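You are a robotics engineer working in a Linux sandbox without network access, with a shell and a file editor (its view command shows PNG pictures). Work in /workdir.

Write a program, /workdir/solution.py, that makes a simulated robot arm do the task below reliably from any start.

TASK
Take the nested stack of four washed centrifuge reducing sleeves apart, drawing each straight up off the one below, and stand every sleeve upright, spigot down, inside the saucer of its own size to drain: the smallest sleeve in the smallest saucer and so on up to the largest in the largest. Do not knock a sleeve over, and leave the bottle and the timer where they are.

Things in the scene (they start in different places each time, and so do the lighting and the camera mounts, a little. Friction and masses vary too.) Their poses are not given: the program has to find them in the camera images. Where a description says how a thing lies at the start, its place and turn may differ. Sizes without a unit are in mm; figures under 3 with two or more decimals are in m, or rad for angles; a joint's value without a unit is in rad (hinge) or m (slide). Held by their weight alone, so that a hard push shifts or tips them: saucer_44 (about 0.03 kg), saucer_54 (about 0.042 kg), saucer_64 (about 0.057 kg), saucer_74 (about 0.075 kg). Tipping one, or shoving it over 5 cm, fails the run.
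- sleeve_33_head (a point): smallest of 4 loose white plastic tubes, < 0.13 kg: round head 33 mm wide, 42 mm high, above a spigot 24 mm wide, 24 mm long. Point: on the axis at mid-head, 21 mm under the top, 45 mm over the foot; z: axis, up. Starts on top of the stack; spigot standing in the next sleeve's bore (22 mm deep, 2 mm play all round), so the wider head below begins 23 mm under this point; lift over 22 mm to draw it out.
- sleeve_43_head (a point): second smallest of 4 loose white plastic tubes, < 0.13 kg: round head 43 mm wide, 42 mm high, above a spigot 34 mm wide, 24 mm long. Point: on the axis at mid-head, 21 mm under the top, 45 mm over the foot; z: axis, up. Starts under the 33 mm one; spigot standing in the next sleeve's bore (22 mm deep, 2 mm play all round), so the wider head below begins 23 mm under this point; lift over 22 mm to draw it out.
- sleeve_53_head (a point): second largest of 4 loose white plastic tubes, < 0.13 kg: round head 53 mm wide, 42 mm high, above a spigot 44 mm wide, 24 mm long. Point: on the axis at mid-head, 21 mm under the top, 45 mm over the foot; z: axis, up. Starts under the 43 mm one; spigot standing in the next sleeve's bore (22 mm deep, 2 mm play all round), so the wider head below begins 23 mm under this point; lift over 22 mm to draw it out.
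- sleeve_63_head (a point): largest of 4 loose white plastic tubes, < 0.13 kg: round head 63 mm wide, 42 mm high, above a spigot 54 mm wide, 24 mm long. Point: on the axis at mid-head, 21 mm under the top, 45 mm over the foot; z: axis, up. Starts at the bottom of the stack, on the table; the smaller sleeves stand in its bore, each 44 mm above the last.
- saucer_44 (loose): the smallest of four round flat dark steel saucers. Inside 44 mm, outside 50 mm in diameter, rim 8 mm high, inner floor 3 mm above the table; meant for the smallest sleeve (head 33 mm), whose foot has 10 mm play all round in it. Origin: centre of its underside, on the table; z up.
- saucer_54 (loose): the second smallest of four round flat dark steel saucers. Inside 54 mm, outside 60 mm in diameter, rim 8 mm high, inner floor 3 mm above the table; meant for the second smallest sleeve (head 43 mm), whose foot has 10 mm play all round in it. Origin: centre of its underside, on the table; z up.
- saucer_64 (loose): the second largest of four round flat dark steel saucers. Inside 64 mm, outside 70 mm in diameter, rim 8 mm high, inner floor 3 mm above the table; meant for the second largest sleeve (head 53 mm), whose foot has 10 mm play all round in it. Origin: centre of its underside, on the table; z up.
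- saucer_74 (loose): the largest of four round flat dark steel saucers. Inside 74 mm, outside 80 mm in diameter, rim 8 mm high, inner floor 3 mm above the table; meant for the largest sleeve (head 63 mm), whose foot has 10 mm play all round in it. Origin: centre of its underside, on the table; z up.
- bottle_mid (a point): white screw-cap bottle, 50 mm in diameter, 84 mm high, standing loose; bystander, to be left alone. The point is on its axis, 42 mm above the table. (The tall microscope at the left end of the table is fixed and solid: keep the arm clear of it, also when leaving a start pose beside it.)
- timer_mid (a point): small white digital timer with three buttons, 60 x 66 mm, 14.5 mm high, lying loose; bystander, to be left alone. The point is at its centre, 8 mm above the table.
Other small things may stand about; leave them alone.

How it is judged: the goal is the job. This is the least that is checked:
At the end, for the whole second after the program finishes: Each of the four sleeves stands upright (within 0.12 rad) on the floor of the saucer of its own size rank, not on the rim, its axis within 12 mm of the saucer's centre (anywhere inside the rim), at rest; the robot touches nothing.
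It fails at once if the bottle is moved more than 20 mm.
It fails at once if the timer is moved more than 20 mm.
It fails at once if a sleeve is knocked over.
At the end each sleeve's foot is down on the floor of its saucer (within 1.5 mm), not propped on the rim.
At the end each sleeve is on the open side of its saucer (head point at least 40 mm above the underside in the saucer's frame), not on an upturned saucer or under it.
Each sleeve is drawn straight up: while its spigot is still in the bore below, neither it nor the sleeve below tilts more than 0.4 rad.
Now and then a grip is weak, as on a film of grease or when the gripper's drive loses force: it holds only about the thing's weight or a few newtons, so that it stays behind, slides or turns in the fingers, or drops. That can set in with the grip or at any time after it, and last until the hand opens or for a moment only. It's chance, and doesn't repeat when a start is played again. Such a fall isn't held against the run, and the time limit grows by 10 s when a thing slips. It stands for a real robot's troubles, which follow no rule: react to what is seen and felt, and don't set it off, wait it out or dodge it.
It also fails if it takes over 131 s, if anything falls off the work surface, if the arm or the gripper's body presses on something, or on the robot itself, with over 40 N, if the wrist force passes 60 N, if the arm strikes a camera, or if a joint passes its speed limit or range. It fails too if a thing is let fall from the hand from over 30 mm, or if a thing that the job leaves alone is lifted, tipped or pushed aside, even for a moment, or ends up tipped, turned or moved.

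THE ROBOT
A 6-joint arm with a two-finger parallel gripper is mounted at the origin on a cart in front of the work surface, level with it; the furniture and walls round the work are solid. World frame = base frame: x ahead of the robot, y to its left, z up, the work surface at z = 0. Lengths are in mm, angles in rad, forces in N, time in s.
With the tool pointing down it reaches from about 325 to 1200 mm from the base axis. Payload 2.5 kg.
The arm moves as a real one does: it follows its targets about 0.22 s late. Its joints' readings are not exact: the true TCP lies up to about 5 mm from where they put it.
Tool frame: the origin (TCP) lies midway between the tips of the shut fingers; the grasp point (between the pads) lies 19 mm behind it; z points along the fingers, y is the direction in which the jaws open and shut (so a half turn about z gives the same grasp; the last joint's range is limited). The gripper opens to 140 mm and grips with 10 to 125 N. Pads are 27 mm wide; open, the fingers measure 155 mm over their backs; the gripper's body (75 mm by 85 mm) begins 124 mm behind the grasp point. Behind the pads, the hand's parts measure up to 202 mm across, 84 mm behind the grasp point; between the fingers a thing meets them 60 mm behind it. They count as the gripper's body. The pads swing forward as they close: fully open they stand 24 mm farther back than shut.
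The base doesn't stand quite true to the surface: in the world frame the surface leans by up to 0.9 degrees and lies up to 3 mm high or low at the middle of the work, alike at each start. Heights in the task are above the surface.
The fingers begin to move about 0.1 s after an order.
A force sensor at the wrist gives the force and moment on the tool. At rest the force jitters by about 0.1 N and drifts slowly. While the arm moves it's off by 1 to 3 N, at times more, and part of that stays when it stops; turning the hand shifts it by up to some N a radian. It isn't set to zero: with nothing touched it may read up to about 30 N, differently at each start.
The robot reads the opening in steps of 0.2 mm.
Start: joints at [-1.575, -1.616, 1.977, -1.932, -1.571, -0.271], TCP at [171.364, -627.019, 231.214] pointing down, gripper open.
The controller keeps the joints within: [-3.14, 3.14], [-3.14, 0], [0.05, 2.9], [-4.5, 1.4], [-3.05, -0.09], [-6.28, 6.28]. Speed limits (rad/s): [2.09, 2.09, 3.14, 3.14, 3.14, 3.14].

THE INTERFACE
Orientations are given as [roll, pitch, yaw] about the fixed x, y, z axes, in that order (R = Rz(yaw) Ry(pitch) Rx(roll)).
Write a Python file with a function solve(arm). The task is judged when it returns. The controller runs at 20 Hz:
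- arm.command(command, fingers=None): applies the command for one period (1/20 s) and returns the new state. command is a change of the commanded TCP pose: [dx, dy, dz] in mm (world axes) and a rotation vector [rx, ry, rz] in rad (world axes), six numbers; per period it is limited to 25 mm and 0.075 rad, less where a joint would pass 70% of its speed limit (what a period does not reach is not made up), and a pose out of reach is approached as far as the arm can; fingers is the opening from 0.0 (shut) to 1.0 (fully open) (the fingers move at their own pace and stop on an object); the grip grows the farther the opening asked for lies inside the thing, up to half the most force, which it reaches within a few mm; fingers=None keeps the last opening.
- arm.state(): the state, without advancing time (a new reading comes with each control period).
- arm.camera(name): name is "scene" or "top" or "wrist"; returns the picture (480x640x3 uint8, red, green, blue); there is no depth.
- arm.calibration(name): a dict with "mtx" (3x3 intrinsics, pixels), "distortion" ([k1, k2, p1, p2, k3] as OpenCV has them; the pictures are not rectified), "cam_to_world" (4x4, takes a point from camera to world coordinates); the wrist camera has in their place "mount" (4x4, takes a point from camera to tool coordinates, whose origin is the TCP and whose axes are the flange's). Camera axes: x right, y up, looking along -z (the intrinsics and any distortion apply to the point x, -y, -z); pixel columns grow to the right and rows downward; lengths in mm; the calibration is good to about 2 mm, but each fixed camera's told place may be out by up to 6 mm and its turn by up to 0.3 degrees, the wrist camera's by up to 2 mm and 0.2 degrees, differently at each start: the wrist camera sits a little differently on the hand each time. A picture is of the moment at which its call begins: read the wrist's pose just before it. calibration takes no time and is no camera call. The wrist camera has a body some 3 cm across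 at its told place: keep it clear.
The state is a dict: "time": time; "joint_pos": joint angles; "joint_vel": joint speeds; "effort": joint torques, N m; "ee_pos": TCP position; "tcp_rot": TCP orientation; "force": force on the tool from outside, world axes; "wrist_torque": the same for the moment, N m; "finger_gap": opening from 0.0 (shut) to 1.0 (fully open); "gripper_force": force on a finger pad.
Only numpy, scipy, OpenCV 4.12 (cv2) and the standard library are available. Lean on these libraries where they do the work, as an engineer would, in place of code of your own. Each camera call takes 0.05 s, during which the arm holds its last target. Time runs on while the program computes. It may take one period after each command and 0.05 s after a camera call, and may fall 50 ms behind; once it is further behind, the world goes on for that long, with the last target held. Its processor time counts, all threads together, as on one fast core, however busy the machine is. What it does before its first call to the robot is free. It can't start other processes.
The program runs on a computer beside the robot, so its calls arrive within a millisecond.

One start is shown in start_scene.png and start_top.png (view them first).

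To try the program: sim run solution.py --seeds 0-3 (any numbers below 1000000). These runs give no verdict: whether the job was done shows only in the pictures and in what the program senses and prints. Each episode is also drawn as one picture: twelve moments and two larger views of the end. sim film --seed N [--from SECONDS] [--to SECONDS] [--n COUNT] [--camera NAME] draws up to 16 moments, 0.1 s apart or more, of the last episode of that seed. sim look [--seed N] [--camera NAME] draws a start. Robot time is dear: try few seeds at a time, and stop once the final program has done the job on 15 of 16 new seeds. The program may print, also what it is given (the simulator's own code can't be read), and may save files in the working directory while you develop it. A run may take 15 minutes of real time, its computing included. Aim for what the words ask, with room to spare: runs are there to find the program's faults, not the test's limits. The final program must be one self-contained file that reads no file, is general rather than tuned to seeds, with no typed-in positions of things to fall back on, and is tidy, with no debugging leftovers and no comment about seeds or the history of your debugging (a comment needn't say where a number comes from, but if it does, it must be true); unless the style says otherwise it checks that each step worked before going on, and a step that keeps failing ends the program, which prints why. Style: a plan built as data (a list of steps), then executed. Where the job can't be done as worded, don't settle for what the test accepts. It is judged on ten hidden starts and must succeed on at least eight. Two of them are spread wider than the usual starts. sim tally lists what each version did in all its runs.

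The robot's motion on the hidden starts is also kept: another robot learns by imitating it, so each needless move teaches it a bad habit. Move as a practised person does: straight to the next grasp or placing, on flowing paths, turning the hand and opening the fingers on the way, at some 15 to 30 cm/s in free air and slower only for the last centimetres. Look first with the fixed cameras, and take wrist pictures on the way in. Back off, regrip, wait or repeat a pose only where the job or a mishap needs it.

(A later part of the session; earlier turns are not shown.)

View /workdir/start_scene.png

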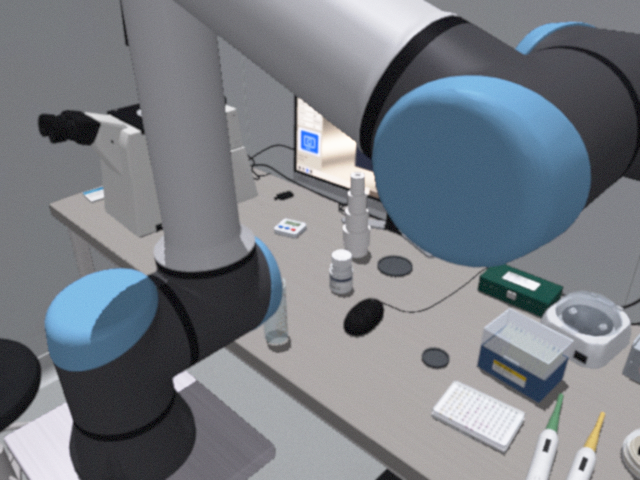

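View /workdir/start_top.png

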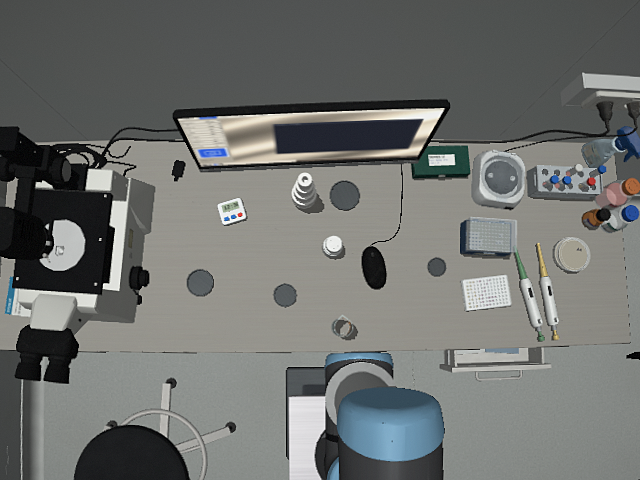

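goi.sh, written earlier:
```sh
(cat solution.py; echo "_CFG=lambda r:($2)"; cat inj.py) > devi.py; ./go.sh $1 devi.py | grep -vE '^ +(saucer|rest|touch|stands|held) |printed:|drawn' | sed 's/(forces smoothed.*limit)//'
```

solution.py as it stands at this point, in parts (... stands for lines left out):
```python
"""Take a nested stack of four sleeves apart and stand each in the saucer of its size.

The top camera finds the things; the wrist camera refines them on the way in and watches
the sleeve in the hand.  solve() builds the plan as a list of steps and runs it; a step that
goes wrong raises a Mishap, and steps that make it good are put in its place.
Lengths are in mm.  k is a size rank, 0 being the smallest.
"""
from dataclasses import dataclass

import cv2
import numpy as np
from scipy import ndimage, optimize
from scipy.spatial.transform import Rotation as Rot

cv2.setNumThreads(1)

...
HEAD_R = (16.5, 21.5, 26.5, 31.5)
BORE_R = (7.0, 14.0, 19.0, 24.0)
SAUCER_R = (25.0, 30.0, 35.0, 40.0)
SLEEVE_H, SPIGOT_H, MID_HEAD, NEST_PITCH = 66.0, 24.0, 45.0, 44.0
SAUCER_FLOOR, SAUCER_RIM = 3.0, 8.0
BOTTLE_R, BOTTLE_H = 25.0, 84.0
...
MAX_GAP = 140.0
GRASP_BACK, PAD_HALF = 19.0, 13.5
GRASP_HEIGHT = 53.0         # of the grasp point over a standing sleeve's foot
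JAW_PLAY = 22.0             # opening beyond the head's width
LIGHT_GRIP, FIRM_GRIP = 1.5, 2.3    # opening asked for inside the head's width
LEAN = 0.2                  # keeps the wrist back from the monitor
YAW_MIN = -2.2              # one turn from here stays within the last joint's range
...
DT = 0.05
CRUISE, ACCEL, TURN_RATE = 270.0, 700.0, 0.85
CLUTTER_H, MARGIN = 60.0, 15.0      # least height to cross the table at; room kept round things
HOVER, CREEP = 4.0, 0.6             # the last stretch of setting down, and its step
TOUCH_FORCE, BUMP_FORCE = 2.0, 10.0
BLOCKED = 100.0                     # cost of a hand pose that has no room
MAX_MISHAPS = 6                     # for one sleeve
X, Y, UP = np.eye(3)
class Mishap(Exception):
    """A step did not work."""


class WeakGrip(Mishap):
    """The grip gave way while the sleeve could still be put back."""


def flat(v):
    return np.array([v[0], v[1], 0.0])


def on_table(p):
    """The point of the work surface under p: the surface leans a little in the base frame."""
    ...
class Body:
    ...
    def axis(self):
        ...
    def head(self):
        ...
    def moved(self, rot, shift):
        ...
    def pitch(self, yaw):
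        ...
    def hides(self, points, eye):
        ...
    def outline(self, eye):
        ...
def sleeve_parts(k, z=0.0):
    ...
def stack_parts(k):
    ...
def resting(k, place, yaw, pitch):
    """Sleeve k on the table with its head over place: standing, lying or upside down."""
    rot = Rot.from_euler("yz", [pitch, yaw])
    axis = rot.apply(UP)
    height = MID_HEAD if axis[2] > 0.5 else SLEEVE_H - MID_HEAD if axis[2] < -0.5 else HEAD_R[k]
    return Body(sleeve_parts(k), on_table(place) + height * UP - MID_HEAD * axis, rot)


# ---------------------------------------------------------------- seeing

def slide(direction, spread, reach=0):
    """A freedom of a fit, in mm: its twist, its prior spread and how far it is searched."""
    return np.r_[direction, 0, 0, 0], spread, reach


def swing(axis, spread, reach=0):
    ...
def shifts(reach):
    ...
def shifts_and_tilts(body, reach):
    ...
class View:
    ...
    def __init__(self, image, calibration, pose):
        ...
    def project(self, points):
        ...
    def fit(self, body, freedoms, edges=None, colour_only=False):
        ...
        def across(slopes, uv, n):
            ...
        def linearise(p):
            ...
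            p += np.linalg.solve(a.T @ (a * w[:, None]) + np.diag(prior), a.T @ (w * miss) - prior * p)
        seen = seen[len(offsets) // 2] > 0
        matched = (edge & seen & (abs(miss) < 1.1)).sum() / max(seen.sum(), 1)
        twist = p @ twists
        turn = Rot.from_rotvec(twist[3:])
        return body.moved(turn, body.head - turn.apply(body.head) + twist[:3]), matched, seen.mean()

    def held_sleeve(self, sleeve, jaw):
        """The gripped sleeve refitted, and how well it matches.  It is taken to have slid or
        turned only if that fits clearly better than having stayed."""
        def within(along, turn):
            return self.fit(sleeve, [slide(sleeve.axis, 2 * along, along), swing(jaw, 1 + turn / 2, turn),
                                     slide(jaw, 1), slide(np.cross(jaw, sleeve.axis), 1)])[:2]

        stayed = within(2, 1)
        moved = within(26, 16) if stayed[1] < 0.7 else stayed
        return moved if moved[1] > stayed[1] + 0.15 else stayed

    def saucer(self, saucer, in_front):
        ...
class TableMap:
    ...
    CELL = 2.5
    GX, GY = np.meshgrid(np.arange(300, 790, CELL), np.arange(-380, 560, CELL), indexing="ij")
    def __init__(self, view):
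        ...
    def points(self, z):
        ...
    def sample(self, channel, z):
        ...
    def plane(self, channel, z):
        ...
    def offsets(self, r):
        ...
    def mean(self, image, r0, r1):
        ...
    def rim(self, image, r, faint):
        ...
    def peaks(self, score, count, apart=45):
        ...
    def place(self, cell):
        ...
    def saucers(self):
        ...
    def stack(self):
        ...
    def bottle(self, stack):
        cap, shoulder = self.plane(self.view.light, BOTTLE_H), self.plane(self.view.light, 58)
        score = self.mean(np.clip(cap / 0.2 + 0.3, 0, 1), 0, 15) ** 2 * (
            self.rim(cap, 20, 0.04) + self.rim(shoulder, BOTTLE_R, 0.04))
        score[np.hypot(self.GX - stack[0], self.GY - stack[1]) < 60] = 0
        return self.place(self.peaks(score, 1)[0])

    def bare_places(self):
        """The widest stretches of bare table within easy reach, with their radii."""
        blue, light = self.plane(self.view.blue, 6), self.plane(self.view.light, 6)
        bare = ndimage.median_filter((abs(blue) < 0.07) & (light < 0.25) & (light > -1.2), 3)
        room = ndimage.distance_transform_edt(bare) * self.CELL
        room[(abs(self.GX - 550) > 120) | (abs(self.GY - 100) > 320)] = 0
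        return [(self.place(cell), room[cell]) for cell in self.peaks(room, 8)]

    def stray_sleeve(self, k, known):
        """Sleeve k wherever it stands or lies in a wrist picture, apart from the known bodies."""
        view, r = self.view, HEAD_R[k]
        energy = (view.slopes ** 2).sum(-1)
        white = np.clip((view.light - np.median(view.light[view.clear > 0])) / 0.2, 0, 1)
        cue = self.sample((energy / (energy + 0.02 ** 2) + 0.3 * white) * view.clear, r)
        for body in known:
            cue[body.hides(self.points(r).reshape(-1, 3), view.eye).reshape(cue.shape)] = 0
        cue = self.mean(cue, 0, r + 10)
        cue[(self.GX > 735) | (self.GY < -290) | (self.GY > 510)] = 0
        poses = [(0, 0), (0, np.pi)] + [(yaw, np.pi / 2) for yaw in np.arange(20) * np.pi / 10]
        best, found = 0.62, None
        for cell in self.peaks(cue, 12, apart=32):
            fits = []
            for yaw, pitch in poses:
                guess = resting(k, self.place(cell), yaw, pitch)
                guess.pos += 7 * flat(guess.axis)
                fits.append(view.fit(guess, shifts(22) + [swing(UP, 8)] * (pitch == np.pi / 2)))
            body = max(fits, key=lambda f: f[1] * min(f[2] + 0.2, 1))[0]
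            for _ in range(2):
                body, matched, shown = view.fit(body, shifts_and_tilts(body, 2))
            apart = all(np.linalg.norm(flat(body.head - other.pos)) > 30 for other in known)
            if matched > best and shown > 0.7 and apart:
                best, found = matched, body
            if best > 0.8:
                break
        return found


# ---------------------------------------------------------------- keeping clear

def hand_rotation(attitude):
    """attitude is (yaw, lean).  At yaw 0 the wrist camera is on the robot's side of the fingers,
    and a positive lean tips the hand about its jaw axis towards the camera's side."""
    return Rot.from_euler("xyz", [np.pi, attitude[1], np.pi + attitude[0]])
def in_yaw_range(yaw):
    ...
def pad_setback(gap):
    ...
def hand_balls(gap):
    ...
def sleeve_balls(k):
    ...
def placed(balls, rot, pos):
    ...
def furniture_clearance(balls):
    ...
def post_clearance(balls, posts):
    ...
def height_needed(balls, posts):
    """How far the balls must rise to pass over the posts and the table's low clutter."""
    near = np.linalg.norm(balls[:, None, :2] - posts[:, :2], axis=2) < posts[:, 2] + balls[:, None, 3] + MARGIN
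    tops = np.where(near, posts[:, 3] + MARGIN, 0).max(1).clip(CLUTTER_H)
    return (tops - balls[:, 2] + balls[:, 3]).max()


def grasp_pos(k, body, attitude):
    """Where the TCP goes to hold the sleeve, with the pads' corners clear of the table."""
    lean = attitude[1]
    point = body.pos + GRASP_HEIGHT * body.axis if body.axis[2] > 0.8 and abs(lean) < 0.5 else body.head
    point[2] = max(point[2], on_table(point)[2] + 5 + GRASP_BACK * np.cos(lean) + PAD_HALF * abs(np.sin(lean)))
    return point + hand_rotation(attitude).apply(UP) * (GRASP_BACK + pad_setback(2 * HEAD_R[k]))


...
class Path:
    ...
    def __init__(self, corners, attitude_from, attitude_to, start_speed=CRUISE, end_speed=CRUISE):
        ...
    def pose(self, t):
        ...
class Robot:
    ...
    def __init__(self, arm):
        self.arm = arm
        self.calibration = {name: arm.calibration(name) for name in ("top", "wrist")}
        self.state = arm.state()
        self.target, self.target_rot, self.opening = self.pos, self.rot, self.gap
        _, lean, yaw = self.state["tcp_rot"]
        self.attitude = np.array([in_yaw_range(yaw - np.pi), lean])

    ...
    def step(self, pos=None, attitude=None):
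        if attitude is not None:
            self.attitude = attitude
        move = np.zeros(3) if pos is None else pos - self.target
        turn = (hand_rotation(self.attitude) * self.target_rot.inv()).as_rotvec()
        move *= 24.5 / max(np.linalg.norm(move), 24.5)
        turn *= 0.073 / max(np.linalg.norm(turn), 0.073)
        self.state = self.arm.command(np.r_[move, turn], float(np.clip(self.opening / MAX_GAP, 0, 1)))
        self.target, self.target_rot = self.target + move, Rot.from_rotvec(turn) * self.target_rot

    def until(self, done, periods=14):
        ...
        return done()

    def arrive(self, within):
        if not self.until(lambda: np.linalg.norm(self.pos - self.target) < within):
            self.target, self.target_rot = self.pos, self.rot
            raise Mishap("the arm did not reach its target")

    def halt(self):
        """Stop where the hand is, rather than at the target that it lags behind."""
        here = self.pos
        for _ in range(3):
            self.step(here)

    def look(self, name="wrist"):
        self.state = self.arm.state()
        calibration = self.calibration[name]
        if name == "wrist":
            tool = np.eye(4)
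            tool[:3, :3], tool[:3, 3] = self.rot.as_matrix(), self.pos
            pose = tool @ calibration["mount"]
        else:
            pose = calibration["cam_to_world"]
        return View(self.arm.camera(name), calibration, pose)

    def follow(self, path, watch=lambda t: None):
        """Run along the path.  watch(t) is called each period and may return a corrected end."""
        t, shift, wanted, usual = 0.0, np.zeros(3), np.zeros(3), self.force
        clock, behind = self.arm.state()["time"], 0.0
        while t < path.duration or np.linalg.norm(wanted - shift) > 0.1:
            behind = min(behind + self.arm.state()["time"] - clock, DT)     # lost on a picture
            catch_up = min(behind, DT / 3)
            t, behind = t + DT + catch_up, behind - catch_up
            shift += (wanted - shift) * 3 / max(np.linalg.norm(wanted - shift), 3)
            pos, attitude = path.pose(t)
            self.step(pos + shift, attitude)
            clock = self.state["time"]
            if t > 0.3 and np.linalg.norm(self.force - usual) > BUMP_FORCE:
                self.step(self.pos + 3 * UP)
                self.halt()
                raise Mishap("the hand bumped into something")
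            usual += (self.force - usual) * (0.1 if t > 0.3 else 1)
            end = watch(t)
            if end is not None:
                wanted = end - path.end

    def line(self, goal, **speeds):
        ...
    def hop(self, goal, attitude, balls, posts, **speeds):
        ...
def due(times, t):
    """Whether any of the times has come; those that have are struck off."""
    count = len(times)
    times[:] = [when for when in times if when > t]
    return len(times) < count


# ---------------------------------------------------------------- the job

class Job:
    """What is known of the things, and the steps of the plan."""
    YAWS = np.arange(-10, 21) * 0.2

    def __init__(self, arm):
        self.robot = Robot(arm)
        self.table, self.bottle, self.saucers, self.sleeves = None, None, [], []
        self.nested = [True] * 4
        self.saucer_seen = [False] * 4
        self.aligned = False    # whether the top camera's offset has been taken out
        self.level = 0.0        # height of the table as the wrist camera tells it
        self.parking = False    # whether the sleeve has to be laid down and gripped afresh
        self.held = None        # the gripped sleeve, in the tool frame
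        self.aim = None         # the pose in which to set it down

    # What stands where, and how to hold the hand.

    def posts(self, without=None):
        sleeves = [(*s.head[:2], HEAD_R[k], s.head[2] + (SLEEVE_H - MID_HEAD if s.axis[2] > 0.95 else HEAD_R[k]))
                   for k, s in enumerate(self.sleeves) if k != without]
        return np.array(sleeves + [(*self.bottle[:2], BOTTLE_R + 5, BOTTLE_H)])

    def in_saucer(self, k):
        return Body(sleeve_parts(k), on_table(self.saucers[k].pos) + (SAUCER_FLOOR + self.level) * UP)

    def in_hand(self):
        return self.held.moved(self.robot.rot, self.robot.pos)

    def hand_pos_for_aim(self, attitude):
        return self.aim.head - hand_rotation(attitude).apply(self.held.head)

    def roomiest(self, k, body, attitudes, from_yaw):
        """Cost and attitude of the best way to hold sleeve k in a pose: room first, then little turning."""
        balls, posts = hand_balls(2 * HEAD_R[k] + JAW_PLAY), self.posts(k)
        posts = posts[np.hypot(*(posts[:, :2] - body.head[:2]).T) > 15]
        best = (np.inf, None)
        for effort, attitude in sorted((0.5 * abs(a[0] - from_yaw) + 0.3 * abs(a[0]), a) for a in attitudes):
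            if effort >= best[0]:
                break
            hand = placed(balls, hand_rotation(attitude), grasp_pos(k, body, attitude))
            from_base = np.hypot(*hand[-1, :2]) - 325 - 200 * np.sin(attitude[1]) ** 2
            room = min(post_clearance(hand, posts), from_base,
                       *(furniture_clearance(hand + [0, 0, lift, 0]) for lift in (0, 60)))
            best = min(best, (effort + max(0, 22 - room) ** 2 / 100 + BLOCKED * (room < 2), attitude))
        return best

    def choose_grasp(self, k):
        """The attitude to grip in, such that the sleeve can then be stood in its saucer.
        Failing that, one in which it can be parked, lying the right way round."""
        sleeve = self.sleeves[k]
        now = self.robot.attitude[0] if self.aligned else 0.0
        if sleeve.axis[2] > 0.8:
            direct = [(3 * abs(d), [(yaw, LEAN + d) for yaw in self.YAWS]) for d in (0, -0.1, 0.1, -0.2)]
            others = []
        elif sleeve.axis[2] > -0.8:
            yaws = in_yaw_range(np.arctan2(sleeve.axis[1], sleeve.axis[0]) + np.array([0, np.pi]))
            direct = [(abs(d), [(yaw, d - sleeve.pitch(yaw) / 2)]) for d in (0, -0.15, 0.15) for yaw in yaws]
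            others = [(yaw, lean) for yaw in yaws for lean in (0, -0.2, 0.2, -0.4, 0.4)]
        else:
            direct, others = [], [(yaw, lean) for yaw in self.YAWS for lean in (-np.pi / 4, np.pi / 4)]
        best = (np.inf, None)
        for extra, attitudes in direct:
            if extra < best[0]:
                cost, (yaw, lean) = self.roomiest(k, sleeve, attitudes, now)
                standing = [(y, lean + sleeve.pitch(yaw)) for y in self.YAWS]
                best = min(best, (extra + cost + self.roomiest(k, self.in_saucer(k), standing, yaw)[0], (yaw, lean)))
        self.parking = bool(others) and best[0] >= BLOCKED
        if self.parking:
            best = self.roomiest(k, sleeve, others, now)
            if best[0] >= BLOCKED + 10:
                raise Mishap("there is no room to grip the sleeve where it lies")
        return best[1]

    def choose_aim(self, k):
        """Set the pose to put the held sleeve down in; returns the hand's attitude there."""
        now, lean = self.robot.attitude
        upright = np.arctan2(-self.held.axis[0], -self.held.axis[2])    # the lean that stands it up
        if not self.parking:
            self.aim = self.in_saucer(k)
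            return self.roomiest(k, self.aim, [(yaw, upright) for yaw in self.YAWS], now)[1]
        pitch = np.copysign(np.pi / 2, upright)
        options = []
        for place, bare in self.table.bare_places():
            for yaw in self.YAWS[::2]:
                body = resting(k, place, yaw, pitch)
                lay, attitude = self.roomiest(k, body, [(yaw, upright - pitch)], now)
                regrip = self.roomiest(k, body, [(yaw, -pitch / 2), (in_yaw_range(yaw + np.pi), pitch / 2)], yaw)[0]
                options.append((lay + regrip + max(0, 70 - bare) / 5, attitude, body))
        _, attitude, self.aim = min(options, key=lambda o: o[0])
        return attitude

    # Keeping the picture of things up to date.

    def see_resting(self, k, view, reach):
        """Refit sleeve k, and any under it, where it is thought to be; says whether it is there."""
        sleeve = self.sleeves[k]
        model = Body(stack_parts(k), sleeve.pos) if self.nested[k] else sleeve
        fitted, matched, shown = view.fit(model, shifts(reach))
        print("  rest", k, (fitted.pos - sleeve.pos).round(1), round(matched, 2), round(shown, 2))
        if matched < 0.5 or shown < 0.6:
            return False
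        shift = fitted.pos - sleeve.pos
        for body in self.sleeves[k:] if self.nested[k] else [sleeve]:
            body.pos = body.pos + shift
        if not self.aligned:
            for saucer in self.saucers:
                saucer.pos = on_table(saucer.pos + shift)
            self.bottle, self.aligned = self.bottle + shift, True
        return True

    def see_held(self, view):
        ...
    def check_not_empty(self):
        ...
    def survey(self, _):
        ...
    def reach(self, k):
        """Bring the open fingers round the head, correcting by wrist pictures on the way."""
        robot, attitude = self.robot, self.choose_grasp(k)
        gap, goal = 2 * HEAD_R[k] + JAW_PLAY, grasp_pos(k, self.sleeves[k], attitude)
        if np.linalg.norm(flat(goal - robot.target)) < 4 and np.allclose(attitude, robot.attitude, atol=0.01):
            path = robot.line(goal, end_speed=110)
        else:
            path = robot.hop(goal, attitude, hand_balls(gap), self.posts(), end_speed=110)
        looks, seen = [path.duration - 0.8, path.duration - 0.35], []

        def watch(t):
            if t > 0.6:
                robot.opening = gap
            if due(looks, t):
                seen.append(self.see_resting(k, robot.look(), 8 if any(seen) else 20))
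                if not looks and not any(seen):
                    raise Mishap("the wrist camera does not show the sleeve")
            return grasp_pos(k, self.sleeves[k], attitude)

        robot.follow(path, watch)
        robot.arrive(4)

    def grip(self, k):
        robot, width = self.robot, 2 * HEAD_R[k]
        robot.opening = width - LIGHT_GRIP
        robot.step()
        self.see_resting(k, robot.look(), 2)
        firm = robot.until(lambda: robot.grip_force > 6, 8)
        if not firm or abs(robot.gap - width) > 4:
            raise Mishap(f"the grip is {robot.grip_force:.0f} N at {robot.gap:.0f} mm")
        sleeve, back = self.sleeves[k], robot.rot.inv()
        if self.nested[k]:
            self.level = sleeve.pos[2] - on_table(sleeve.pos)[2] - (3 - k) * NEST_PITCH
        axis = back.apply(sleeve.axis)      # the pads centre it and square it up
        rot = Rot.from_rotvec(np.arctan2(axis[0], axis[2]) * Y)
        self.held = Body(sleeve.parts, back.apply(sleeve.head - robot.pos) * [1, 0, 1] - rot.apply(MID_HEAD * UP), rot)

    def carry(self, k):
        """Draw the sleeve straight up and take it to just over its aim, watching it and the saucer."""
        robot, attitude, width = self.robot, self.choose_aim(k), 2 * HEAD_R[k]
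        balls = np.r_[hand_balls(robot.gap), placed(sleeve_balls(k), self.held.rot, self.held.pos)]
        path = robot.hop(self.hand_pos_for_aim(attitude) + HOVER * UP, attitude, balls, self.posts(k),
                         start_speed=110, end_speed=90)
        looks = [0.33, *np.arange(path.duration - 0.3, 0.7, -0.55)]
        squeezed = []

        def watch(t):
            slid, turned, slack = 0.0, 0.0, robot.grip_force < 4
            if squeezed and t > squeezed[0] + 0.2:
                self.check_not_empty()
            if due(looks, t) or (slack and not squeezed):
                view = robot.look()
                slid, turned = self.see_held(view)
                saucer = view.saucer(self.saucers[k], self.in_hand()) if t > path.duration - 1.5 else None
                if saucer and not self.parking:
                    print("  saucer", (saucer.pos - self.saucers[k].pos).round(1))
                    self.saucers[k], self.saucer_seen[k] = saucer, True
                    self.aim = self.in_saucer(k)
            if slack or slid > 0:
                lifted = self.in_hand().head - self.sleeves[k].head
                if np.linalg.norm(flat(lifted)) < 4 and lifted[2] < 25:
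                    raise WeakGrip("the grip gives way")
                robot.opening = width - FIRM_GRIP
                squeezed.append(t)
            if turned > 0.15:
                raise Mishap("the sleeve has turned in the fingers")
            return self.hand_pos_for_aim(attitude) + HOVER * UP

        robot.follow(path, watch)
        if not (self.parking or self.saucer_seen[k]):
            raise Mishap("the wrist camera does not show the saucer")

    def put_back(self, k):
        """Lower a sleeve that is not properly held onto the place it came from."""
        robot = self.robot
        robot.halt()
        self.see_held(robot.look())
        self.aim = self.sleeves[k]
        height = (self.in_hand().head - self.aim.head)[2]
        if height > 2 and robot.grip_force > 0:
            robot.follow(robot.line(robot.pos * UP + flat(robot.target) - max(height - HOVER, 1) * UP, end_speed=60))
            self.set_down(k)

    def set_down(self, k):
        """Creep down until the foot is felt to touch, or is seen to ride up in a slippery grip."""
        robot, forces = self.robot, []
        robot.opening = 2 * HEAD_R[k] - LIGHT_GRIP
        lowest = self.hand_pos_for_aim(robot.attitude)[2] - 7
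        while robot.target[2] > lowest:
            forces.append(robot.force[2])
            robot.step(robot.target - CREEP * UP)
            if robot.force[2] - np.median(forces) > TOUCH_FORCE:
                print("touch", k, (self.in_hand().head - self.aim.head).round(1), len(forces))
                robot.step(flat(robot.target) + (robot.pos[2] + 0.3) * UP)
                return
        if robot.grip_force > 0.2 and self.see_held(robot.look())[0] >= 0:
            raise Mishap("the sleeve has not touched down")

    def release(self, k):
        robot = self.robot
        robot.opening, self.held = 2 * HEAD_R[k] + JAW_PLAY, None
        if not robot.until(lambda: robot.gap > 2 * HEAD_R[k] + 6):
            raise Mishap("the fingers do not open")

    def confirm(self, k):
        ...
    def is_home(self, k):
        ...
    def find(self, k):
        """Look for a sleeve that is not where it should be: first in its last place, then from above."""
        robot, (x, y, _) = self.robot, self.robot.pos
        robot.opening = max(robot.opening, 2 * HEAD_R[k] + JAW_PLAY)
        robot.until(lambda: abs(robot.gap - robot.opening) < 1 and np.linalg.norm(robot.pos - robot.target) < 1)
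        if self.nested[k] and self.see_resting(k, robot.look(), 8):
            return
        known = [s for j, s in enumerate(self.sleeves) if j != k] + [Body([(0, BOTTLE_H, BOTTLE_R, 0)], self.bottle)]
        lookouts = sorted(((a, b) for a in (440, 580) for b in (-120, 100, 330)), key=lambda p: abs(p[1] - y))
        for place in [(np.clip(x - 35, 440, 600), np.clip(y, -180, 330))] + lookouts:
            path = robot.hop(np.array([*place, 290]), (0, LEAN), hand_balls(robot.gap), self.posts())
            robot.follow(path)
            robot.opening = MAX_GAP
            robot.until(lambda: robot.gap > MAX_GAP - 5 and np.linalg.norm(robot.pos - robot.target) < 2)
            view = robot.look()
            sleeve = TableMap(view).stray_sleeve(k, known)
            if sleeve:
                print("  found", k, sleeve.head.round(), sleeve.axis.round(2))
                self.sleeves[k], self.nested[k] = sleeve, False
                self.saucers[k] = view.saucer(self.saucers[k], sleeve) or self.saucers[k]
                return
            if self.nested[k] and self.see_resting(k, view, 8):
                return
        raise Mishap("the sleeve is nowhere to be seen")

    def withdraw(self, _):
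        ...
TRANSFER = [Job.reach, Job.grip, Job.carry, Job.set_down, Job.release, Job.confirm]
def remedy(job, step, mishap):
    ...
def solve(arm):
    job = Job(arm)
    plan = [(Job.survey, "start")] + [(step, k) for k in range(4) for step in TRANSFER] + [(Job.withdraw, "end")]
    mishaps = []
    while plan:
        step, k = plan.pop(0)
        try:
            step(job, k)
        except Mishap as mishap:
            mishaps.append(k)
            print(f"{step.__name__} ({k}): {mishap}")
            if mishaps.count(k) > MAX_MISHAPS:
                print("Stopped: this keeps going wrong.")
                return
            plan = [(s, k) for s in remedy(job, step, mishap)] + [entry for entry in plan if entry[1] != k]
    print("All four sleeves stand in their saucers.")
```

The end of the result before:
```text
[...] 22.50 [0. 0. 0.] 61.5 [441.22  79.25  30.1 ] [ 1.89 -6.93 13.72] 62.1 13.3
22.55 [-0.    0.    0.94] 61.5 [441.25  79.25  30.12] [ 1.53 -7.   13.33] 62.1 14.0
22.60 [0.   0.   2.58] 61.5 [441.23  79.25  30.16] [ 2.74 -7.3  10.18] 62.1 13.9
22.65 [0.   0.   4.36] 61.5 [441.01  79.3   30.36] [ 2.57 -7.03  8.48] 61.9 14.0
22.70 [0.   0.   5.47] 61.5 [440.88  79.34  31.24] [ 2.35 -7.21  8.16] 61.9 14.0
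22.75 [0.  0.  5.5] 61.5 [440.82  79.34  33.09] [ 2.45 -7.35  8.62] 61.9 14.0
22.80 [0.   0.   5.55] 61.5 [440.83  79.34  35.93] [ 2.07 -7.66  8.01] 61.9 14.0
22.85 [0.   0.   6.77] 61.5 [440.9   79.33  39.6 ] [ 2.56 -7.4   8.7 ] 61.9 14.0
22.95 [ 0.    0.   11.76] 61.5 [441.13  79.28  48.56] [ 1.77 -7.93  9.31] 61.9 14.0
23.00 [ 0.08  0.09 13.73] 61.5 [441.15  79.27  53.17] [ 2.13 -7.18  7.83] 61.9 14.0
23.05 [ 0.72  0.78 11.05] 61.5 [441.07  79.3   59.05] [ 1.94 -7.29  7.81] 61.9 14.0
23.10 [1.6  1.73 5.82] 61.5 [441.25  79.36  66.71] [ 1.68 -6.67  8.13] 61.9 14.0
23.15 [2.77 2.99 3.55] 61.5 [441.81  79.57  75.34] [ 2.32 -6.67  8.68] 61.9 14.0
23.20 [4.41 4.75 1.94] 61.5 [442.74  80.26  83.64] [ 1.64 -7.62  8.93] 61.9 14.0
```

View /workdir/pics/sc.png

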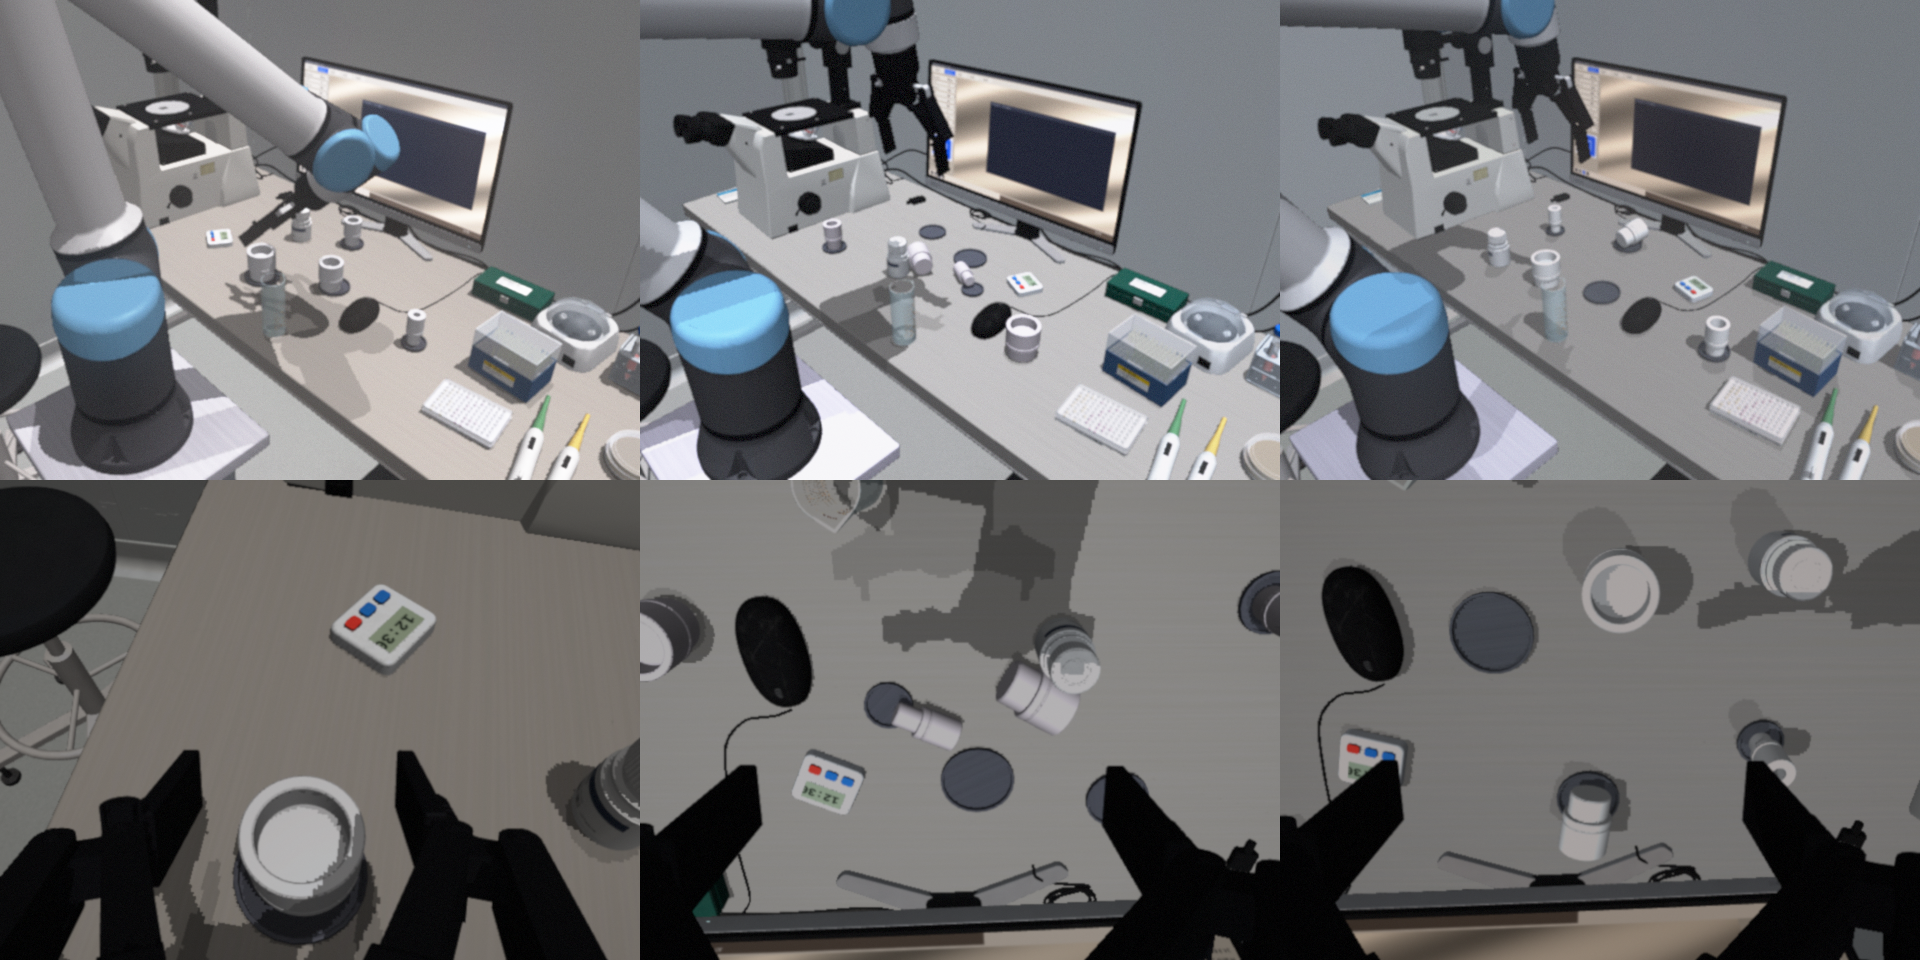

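```bash
cd /workdir; python3 - <<'E'
s=open('solution.py').read()
def rep(a,b,n=1):
    global s
    assert s.count(a)>=1,a
    s=s.replace(a,b) if n==0 else s.replace(a,b,n)
def between(a,b,new):
    global s
    i=s.index(a);j=s.index(b,i);s=s[:i]+new+s[j:]
rep('''def flat(v):''','''class DeadEnd(Mishap):
    """Trying again would not help."""


def flat(v):''')
between("    def bare_places(self):","    def stray_sleeve",'''    @cached_property
    def bare(self):
        """Distance of each cell from anything that does not look like bare table."""
        blue, light = self.plane(self.view.blue, 6), self.plane(self.view.light, 6)
        table = (abs(blue) < 0.07) & (light < 0.25) & (light > -1.2)
        return ndimage.distance_transform_edt(ndimage.median_filter(table, 3)) * self.CELL

    def bare_round(self, points):
        cells = (points[:, :2] - [self.GX[0, 0], self.GY[0, 0]]) / self.CELL
        return ndimage.map_coordinates(self.bare, cells.T, order=1).min()

    def bare_places(self):
        """The widest stretches of bare table within easy reach, with their radii."""
        handy = (abs(self.GX - 550) < 120) & (abs(self.GY - 100) < 320)
        return [(self.place(cell), self.bare[cell]) for cell in self.peaks(self.bare * handy, 8)]

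''')
rep("from dataclasses import dataclass\n","from dataclasses import dataclass\nfrom functools import cached_property\n")
between("            body = max(fits, key","            if best > 0.8:",'''            for body, _, _ in sorted(fits, key=lambda f: -f[1] * min(f[2] + 0.2, 1))[:4]:
                for _ in range(3):
                    body, matched, shown = view.fit(body, shifts_and_tilts(body, 3))
                apart = all(np.linalg.norm(flat(body.head - other.head)) > 25 for other in known)
                if matched > best and shown > 0.7 and apart:
                    best, found = matched, body
''')
rep("best, found = 0.62, None","best, found = 0.66, None")
between("def grasp_pos(","# ------------",'''def grip_width(k, body, attitude):
    """The head's width, or the sleeve's length where the jaws close on its ends."""
    return SLEEVE_H if abs(hand_rotation(attitude).apply(Y) @ body.axis) > 0.7 else 2 * HEAD_R[k]


def grasp_pos(k, body, attitude):
    """Where the TCP goes to hold the sleeve, with the pads' corners clear of the table."""
    lean, width = attitude[1], grip_width(k, body, attitude)
    standing = body.axis[2] > 0.8 and abs(lean) < 0.5
    point = body.pos + body.axis * (GRASP_HEIGHT if standing else SLEEVE_H / 2 if width == SLEEVE_H else MID_HEAD)
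    point[2] = max(point[2], on_table(point)[2] + 5 + GRASP_BACK * np.cos(lean) + PAD_HALF * abs(np.sin(lean)))
    return point + hand_rotation(attitude).apply(UP) * (GRASP_BACK + pad_setback(width))


''')
between("    def halt(self):","    def look(",'''    def halt(self):
        """Stop as soon as the arm can without reversing, rather than at the target it lags behind."""
        stop = self.pos + 2.5 * self.travel
        for _ in range(3):
            self.step(stop)

''')
rep("""        self.state = self.arm.command(np.r_[move, turn], float(np.clip(self.opening / MAX_GAP, 0, 1)))
""","""        self.state = self.arm.state()
        before = self.pos
        self.state = self.arm.command(np.r_[move, turn], float(np.clip(self.opening / MAX_GAP, 0, 1)))
        self.travel = self.pos - before
""")
rep("""        _, lean, yaw = self.state""","""        self.travel = np.zeros(3)       # in the last period
        _, lean, yaw = self.state""")
rep("""                self.step(self.pos + 3 * UP)
                self.halt()
""","""                back = self.pos + 5 * UP
                for _ in range(4):
                    self.step(back)
""")
between("    def roomiest(","    # Keeping the picture",'''    def roomiest(self, k, body, attitudes, from_yaw):
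        """Cost and attitude of the best way to hold sleeve k in a pose: room first, then little turning."""
        posts = self.posts(k)
        posts = posts[np.hypot(*(posts[:, :2] - body.head[:2]).T) > 15]
        best = (np.inf, None)
        for effort, attitude in sorted((0.5 * abs(a[0] - from_yaw) + 0.3 * abs(a[0]), a) for a in attitudes):
            if effort >= best[0]:
                break
            balls = hand_balls(grip_width(k, body, attitude) + JAW_PLAY)
            hand = placed(balls, hand_rotation(attitude), grasp_pos(k, body, attitude))
            from_base = np.hypot(*hand[-1, :2]) - 325 - 200 * np.sin(attitude[1]) ** 2
            room = min(post_clearance(hand, posts), from_base,
                       *(furniture_clearance(hand + [0, 0, lift, 0]) for lift in (0, 60)))
            cost = effort + max(0, 22 - room) ** 2 / 100 + BLOCKED * (room < 2)
            low = hand[hand[:, 2] < 26]
            if body.axis[2] < 0.8 and len(low):
                cost += max(0, 12 - self.table.bare_round(low - [*self.offset[:2], 0, 0]))
            best = min(best, (cost, attitude))
        return best

    def choose_grasp(self, k):
        """The attitude to grip in, such that the sleeve can then be stood in its saucer.
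        Failing that, one in which it can be parked, lying the right way round."""
        sleeve = self.sleeves[k]
        now = self.robot.attitude[0] if self.offset.any() else 0.0
        if sleeve.axis[2] > 0.8:
            direct = [(3 * abs(d), [(yaw, LEAN + d) for yaw in self.YAWS]) for d in (0, -0.1, 0.1, -0.2)]
            parks = []
        elif sleeve.axis[2] > -0.8:
            yaws = in_yaw_range(np.arctan2(sleeve.axis[1], sleeve.axis[0]) + np.pi * np.array([0, 1, 0.5, -0.5]))
            direct = [(abs(d), [(yaw, d - sleeve.pitch(yaw) / 2)]) for d in (0, -0.15, 0.15) for yaw in yaws[:2]]
            parks = [(6 + 2 * abs(lean) + 2 * (i > 1), [(yaw, lean)])
                     for i, yaw in enumerate(yaws) for lean in np.arange(-4, 5) * 0.2]
        else:
            direct, parks = [], [(0, [(yaw, lean) for yaw in self.YAWS for lean in (-np.pi / 4, np.pi / 4)])]
        best = (np.inf, None, False)
        for extra, attitudes in direct:
            if extra < best[0]:
                cost, (yaw, lean) = self.roomiest(k, sleeve, attitudes, now)
                standing = [(y, lean + sleeve.pitch(yaw)) for y in self.YAWS]
                cost += self.roomiest(k, self.in_saucer(k), standing, yaw)[0]
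                best = min(best, (extra + cost, (yaw, lean), False))
        for extra, attitudes in parks:
            cost, attitude = self.roomiest(k, sleeve, attitudes, now)
            best = min(best, (extra + cost, attitude, True))
        cost, attitude, self.parking = best
        if parks and cost >= BLOCKED:
            raise DeadEnd("there is no room to grip the sleeve where it lies")
        return attitude

    def choose_aim(self, k):
        """Set the pose to put the held sleeve down in; returns the hand's attitude there."""
        now, lean = self.robot.attitude
        upright = np.arctan2(-self.held.axis[0], -self.held.axis[2])    # the lean that stands it up
        if not self.parking:
            self.aim = self.in_saucer(k)
            return self.roomiest(k, self.aim, [(yaw, upright) for yaw in self.YAWS], now)[1]
        if self.width != SLEEVE_H:
            lean = upright - np.copysign(np.pi / 2, upright)
        options = []
        for place, bare in self.table.bare_places():
            for yaw in self.YAWS[::2]:
                axis = hand_rotation((yaw, lean)).apply(self.held.axis)
                heading = np.arctan2(axis[1], axis[0])
                body = resting(k, place + self.offset, heading, np.pi / 2)
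                righting = [(in_yaw_range(heading), -np.pi / 4), (in_yaw_range(heading + np.pi), np.pi / 4)]
                cost = self.roomiest(k, body, [(yaw, lean)], now)[0] + self.roomiest(k, body, righting, yaw)[0]
                options.append((cost + max(0, 70 - bare) / 5, (yaw, lean), body))
        _, attitude, self.aim = min(options, key=lambda o: o[0])
        return attitude

''')
between("        self.aligned = False","    # What stands","""        self.offset = np.zeros(3)   # from the top camera's places to the wrist camera's
        self.level = 0.0            # height of the table as the wrist camera tells it
        self.upset = []             # sleeves that a falling one has moved out of their saucers
        self.parking = False        # whether the sleeve has to be laid down and gripped afresh
        self.width = 0.0            # of the sleeve between the jaws
        self.held = None            # the gripped sleeve, in the tool frame
        self.aim = None             # the pose in which to set it down

""")
rep("if not self.aligned:","if not self.offset.any():")
rep("self.bottle, self.aligned = self.bottle + shift, True","self.bottle, self.offset = self.bottle + shift, shift")
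rep("""        gap, goal = 2 * HEAD_R[k] + JAW_PLAY, grasp_pos""","""        self.width = grip_width(k, self.sleeves[k], attitude)
        gap, goal = self.width + JAW_PLAY, grasp_pos""")
rep("robot, width = self.robot, 2 * HEAD_R[k]","robot, width = self.robot, self.width")
between("        axis = back.apply(sleeve.axis) ","    def carry",'''        endwise = width == SLEEVE_H         # either way, the pads centre it and square it up
        axis = back.apply(sleeve.axis) * (Y if endwise else 1 - Y)
        rot = Rot.align_vectors(axis, UP)[0]
        along = SLEEVE_H / 2 if endwise else MID_HEAD
        middle = back.apply(sleeve.pos + along * sleeve.axis - robot.pos) * (1 - Y)
        self.held = Body(sleeve.parts, middle - rot.apply(along * UP), rot)

''')
rep("robot, attitude, width = self.robot, self.choose_aim(k), 2 * HEAD_R[k]","robot, attitude = self.robot, self.choose_aim(k)")
rep("robot.opening = width - FIRM_GRIP","robot.opening = self.width - FIRM_GRIP")
rep("robot.opening = 2 * HEAD_R[k] - LIGHT_GRIP","robot.opening = self.width - LIGHT_GRIP")
rep("robot.opening, self.held = 2 * HEAD_R[k] + JAW_PLAY, None","robot.opening, self.held = self.width + JAW_PLAY, None")
rep("robot.gap > 2 * HEAD_R[k] + 6","robot.gap > self.width + 6")
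rep("max(robot.opening, 2 * HEAD_R[k] + JAW_PLAY)","max(robot.opening, self.width + JAW_PLAY)")
rep("""        if height > 2 and robot.grip_force > 0:
            robot.follow(robot.line(robot.pos * UP + flat(robot.target) - max(height - HOVER, 1) * UP, end_speed=60))
""","""        if height > 2 and robot.grip_force > 0.2:
            robot.follow(robot.line(robot.pos - max(height - HOVER, 1) * UP, end_speed=60))
""")
rep("""                self.saucers[k] = view.saucer(self.saucers[k], sleeve) or self.saucers[k]
""","""                self.upset = [j for j, other in enumerate(self.sleeves) if j != k and not self.nested[j]
                              and self.is_home(j) and view.misses(other)]
""")
rep('''    def held_sleeve(self''','''    def misses(self, body):
        """Whether the body's place is in full view and the body is not there."""
        _, matched, shown = self.fit(body, shifts(8))
        return shown > 0.9 and matched < 0.45

    def held_sleeve(self''')
rep("""            if mishaps.count(k) > MAX_MISHAPS:
                print("Stopped: this keeps going wrong.")
                return
            plan = [(s, k) for s in remedy(job, step, mishap)] + [entry for entry in plan if entry[1] != k]
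""","""            if isinstance(mishap, DeadEnd) or mishaps.count(k) > MAX_MISHAPS:
                print("Stopped: this could not be put right.")
                return
            plan = [(s, k) for s in remedy(job, step, mishap)] + [entry for entry in plan if entry[1] != k]
        while job.upset:
            j = job.upset.pop()
            plan[-1:-1] = [(s, j) for s in [Job.find] + TRANSFER]
""")
# sleeve that is found standing at home needs no more steps
rep("""            step(job, k)
""","""            step(job, k)
            if step is Job.find and not job.nested[k] and job.is_home(k):
                plan = [entry for entry in plan if entry[1] != k]
""")
open('solution.py','w').write(s)
E
bash goi.sh 33-38 "int(r.integers(4)),r.uniform(1.0,1.8),5,2"
```

```text
seed 33: ran (26.97 s, 0.12 s of it while the program computed)
  peaks : {'wrist_N': 20.43, 'joint_speed': 0.42}
    inject 3 1.46 5 2
    inject at 23.87
    All four sleeves stand in their saucers.
seed 34: stopped at 28.06 s: the arm or the gripper's body pressed on something with over 40 N (gripper body on tip_box_c6) (28.06 s, 0.32 s of it while the program computed)
  peaks : {'wrist_N': 75.39, 'joint_speed': 0.41}
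    inject 3 1.74 5 2
    inject at 23.28
    carry (3): the sleeve has left the fingers
      found 3 [ 556. -263.   33.] [ 0.84 -0.54  0.03]
seed 35: stopped at 28.11 s: the force at the wrist passed 60 N (28.11 s, 1.05 s of it while the program computed)
  peaks : {'wrist_N': 65.03, 'joint_speed': 0.38}
    inject 3 1.76 5 2
    inject at 23.09
    carry (3): the sleeve has left the fingers
      found 3 [405. -23.  30.] [-0.9  -0.43  0.  ]
seed 36: ran (47.54 s, 0.54 s of it while the program computed)
  peaks : {'wrist_N': 14.52, 'joint_speed': 0.57}
    inject 1 1.39 5 2
    inject at 14.53
    carry (1): the sleeve has left the fingers
      found 1 [642.  99.  22.] [-0.64  0.76 -0.05]
    confirm (1): the sleeve is parked for a fresh grip
      found 1 [ 601. -158.   25.] [-0.33  0.94 -0.06]
    carry (2): the wrist camera does not show the saucer
    carry (2): the wrist camera does not show the saucer
    carry (2): the wrist camera does not show the saucer
    carry (2): the wrist camera does not show the saucer
    carry (2): the wrist camera does not show the saucer
    carry (2): the wrist camera does not show the saucer
    carry (2): the wrist camera does not show the saucer
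    Stopped: this could not be put right.
seed 37: ran (60.4 s, 6.95 s of it while the program computed)
  peaks : {'wrist_N': 21.32, 'joint_speed': 0.41}
    inject 1 1.49 5 2
    inject at 13.11
    carry (1): the sleeve has left the fingers
      found 1 [618. 232.  22.] [ 0.77 -0.62  0.11]
    reach (1): the wrist camera does not show the sleeve
      found 1 [571. 262.  19.] [-0.57 -0.81 -0.13]
    reach (1): the wrist camera does not show the sleeve
      found 1 [432.  34.  24.] [-0.61 -0.79 -0.04]
    confirm (1): the sleeve is parked for a fresh grip
      found 1 [ 598. -158.   19.] [-0.75 -0.66 -0.  ]
    All four sleeves stand in their saucers.
seed 38: ran (54.59 s, 7.89 s of it while the program computed)
  peaks : {'wrist_N': 24.82, 'joint_speed': 0.44}
    inject 1 1.24 5 2
    inject at 10.62
    carry (1): the sleeve has left the fingers
      found 1 [ 501. -239.   28.] [ 0.02 -1.    0.02]
    grip (1): the grip is 19 N at 55 mm
      found 1 [ 491. -232.   26.] [ 0.04 -1.    0.01]
    confirm (1): the sleeve is parked for a fresh grip
      found 1 [ 608. -147.   25.] [-0.16 -0.99  0.05]
    grip (1): the grip is 14 N at 55 mm
      found 1 [ 600. -143.   23.] [-0.26 -0.97  0.  ]
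    grip (1): the grip is 15 N at 55 mm
      found 1 [ 589. -140.   25.] [-0.26 -0.97  0.02]
    grip (1): the grip is 10 N at 55 mm
      found 1 [ 579. -136.   23.] [-0.3  -0.95 -0.01]
    grip (1): the grip is 14 N at 55 mm
    Stopped: this could not be put right.
6 run
```

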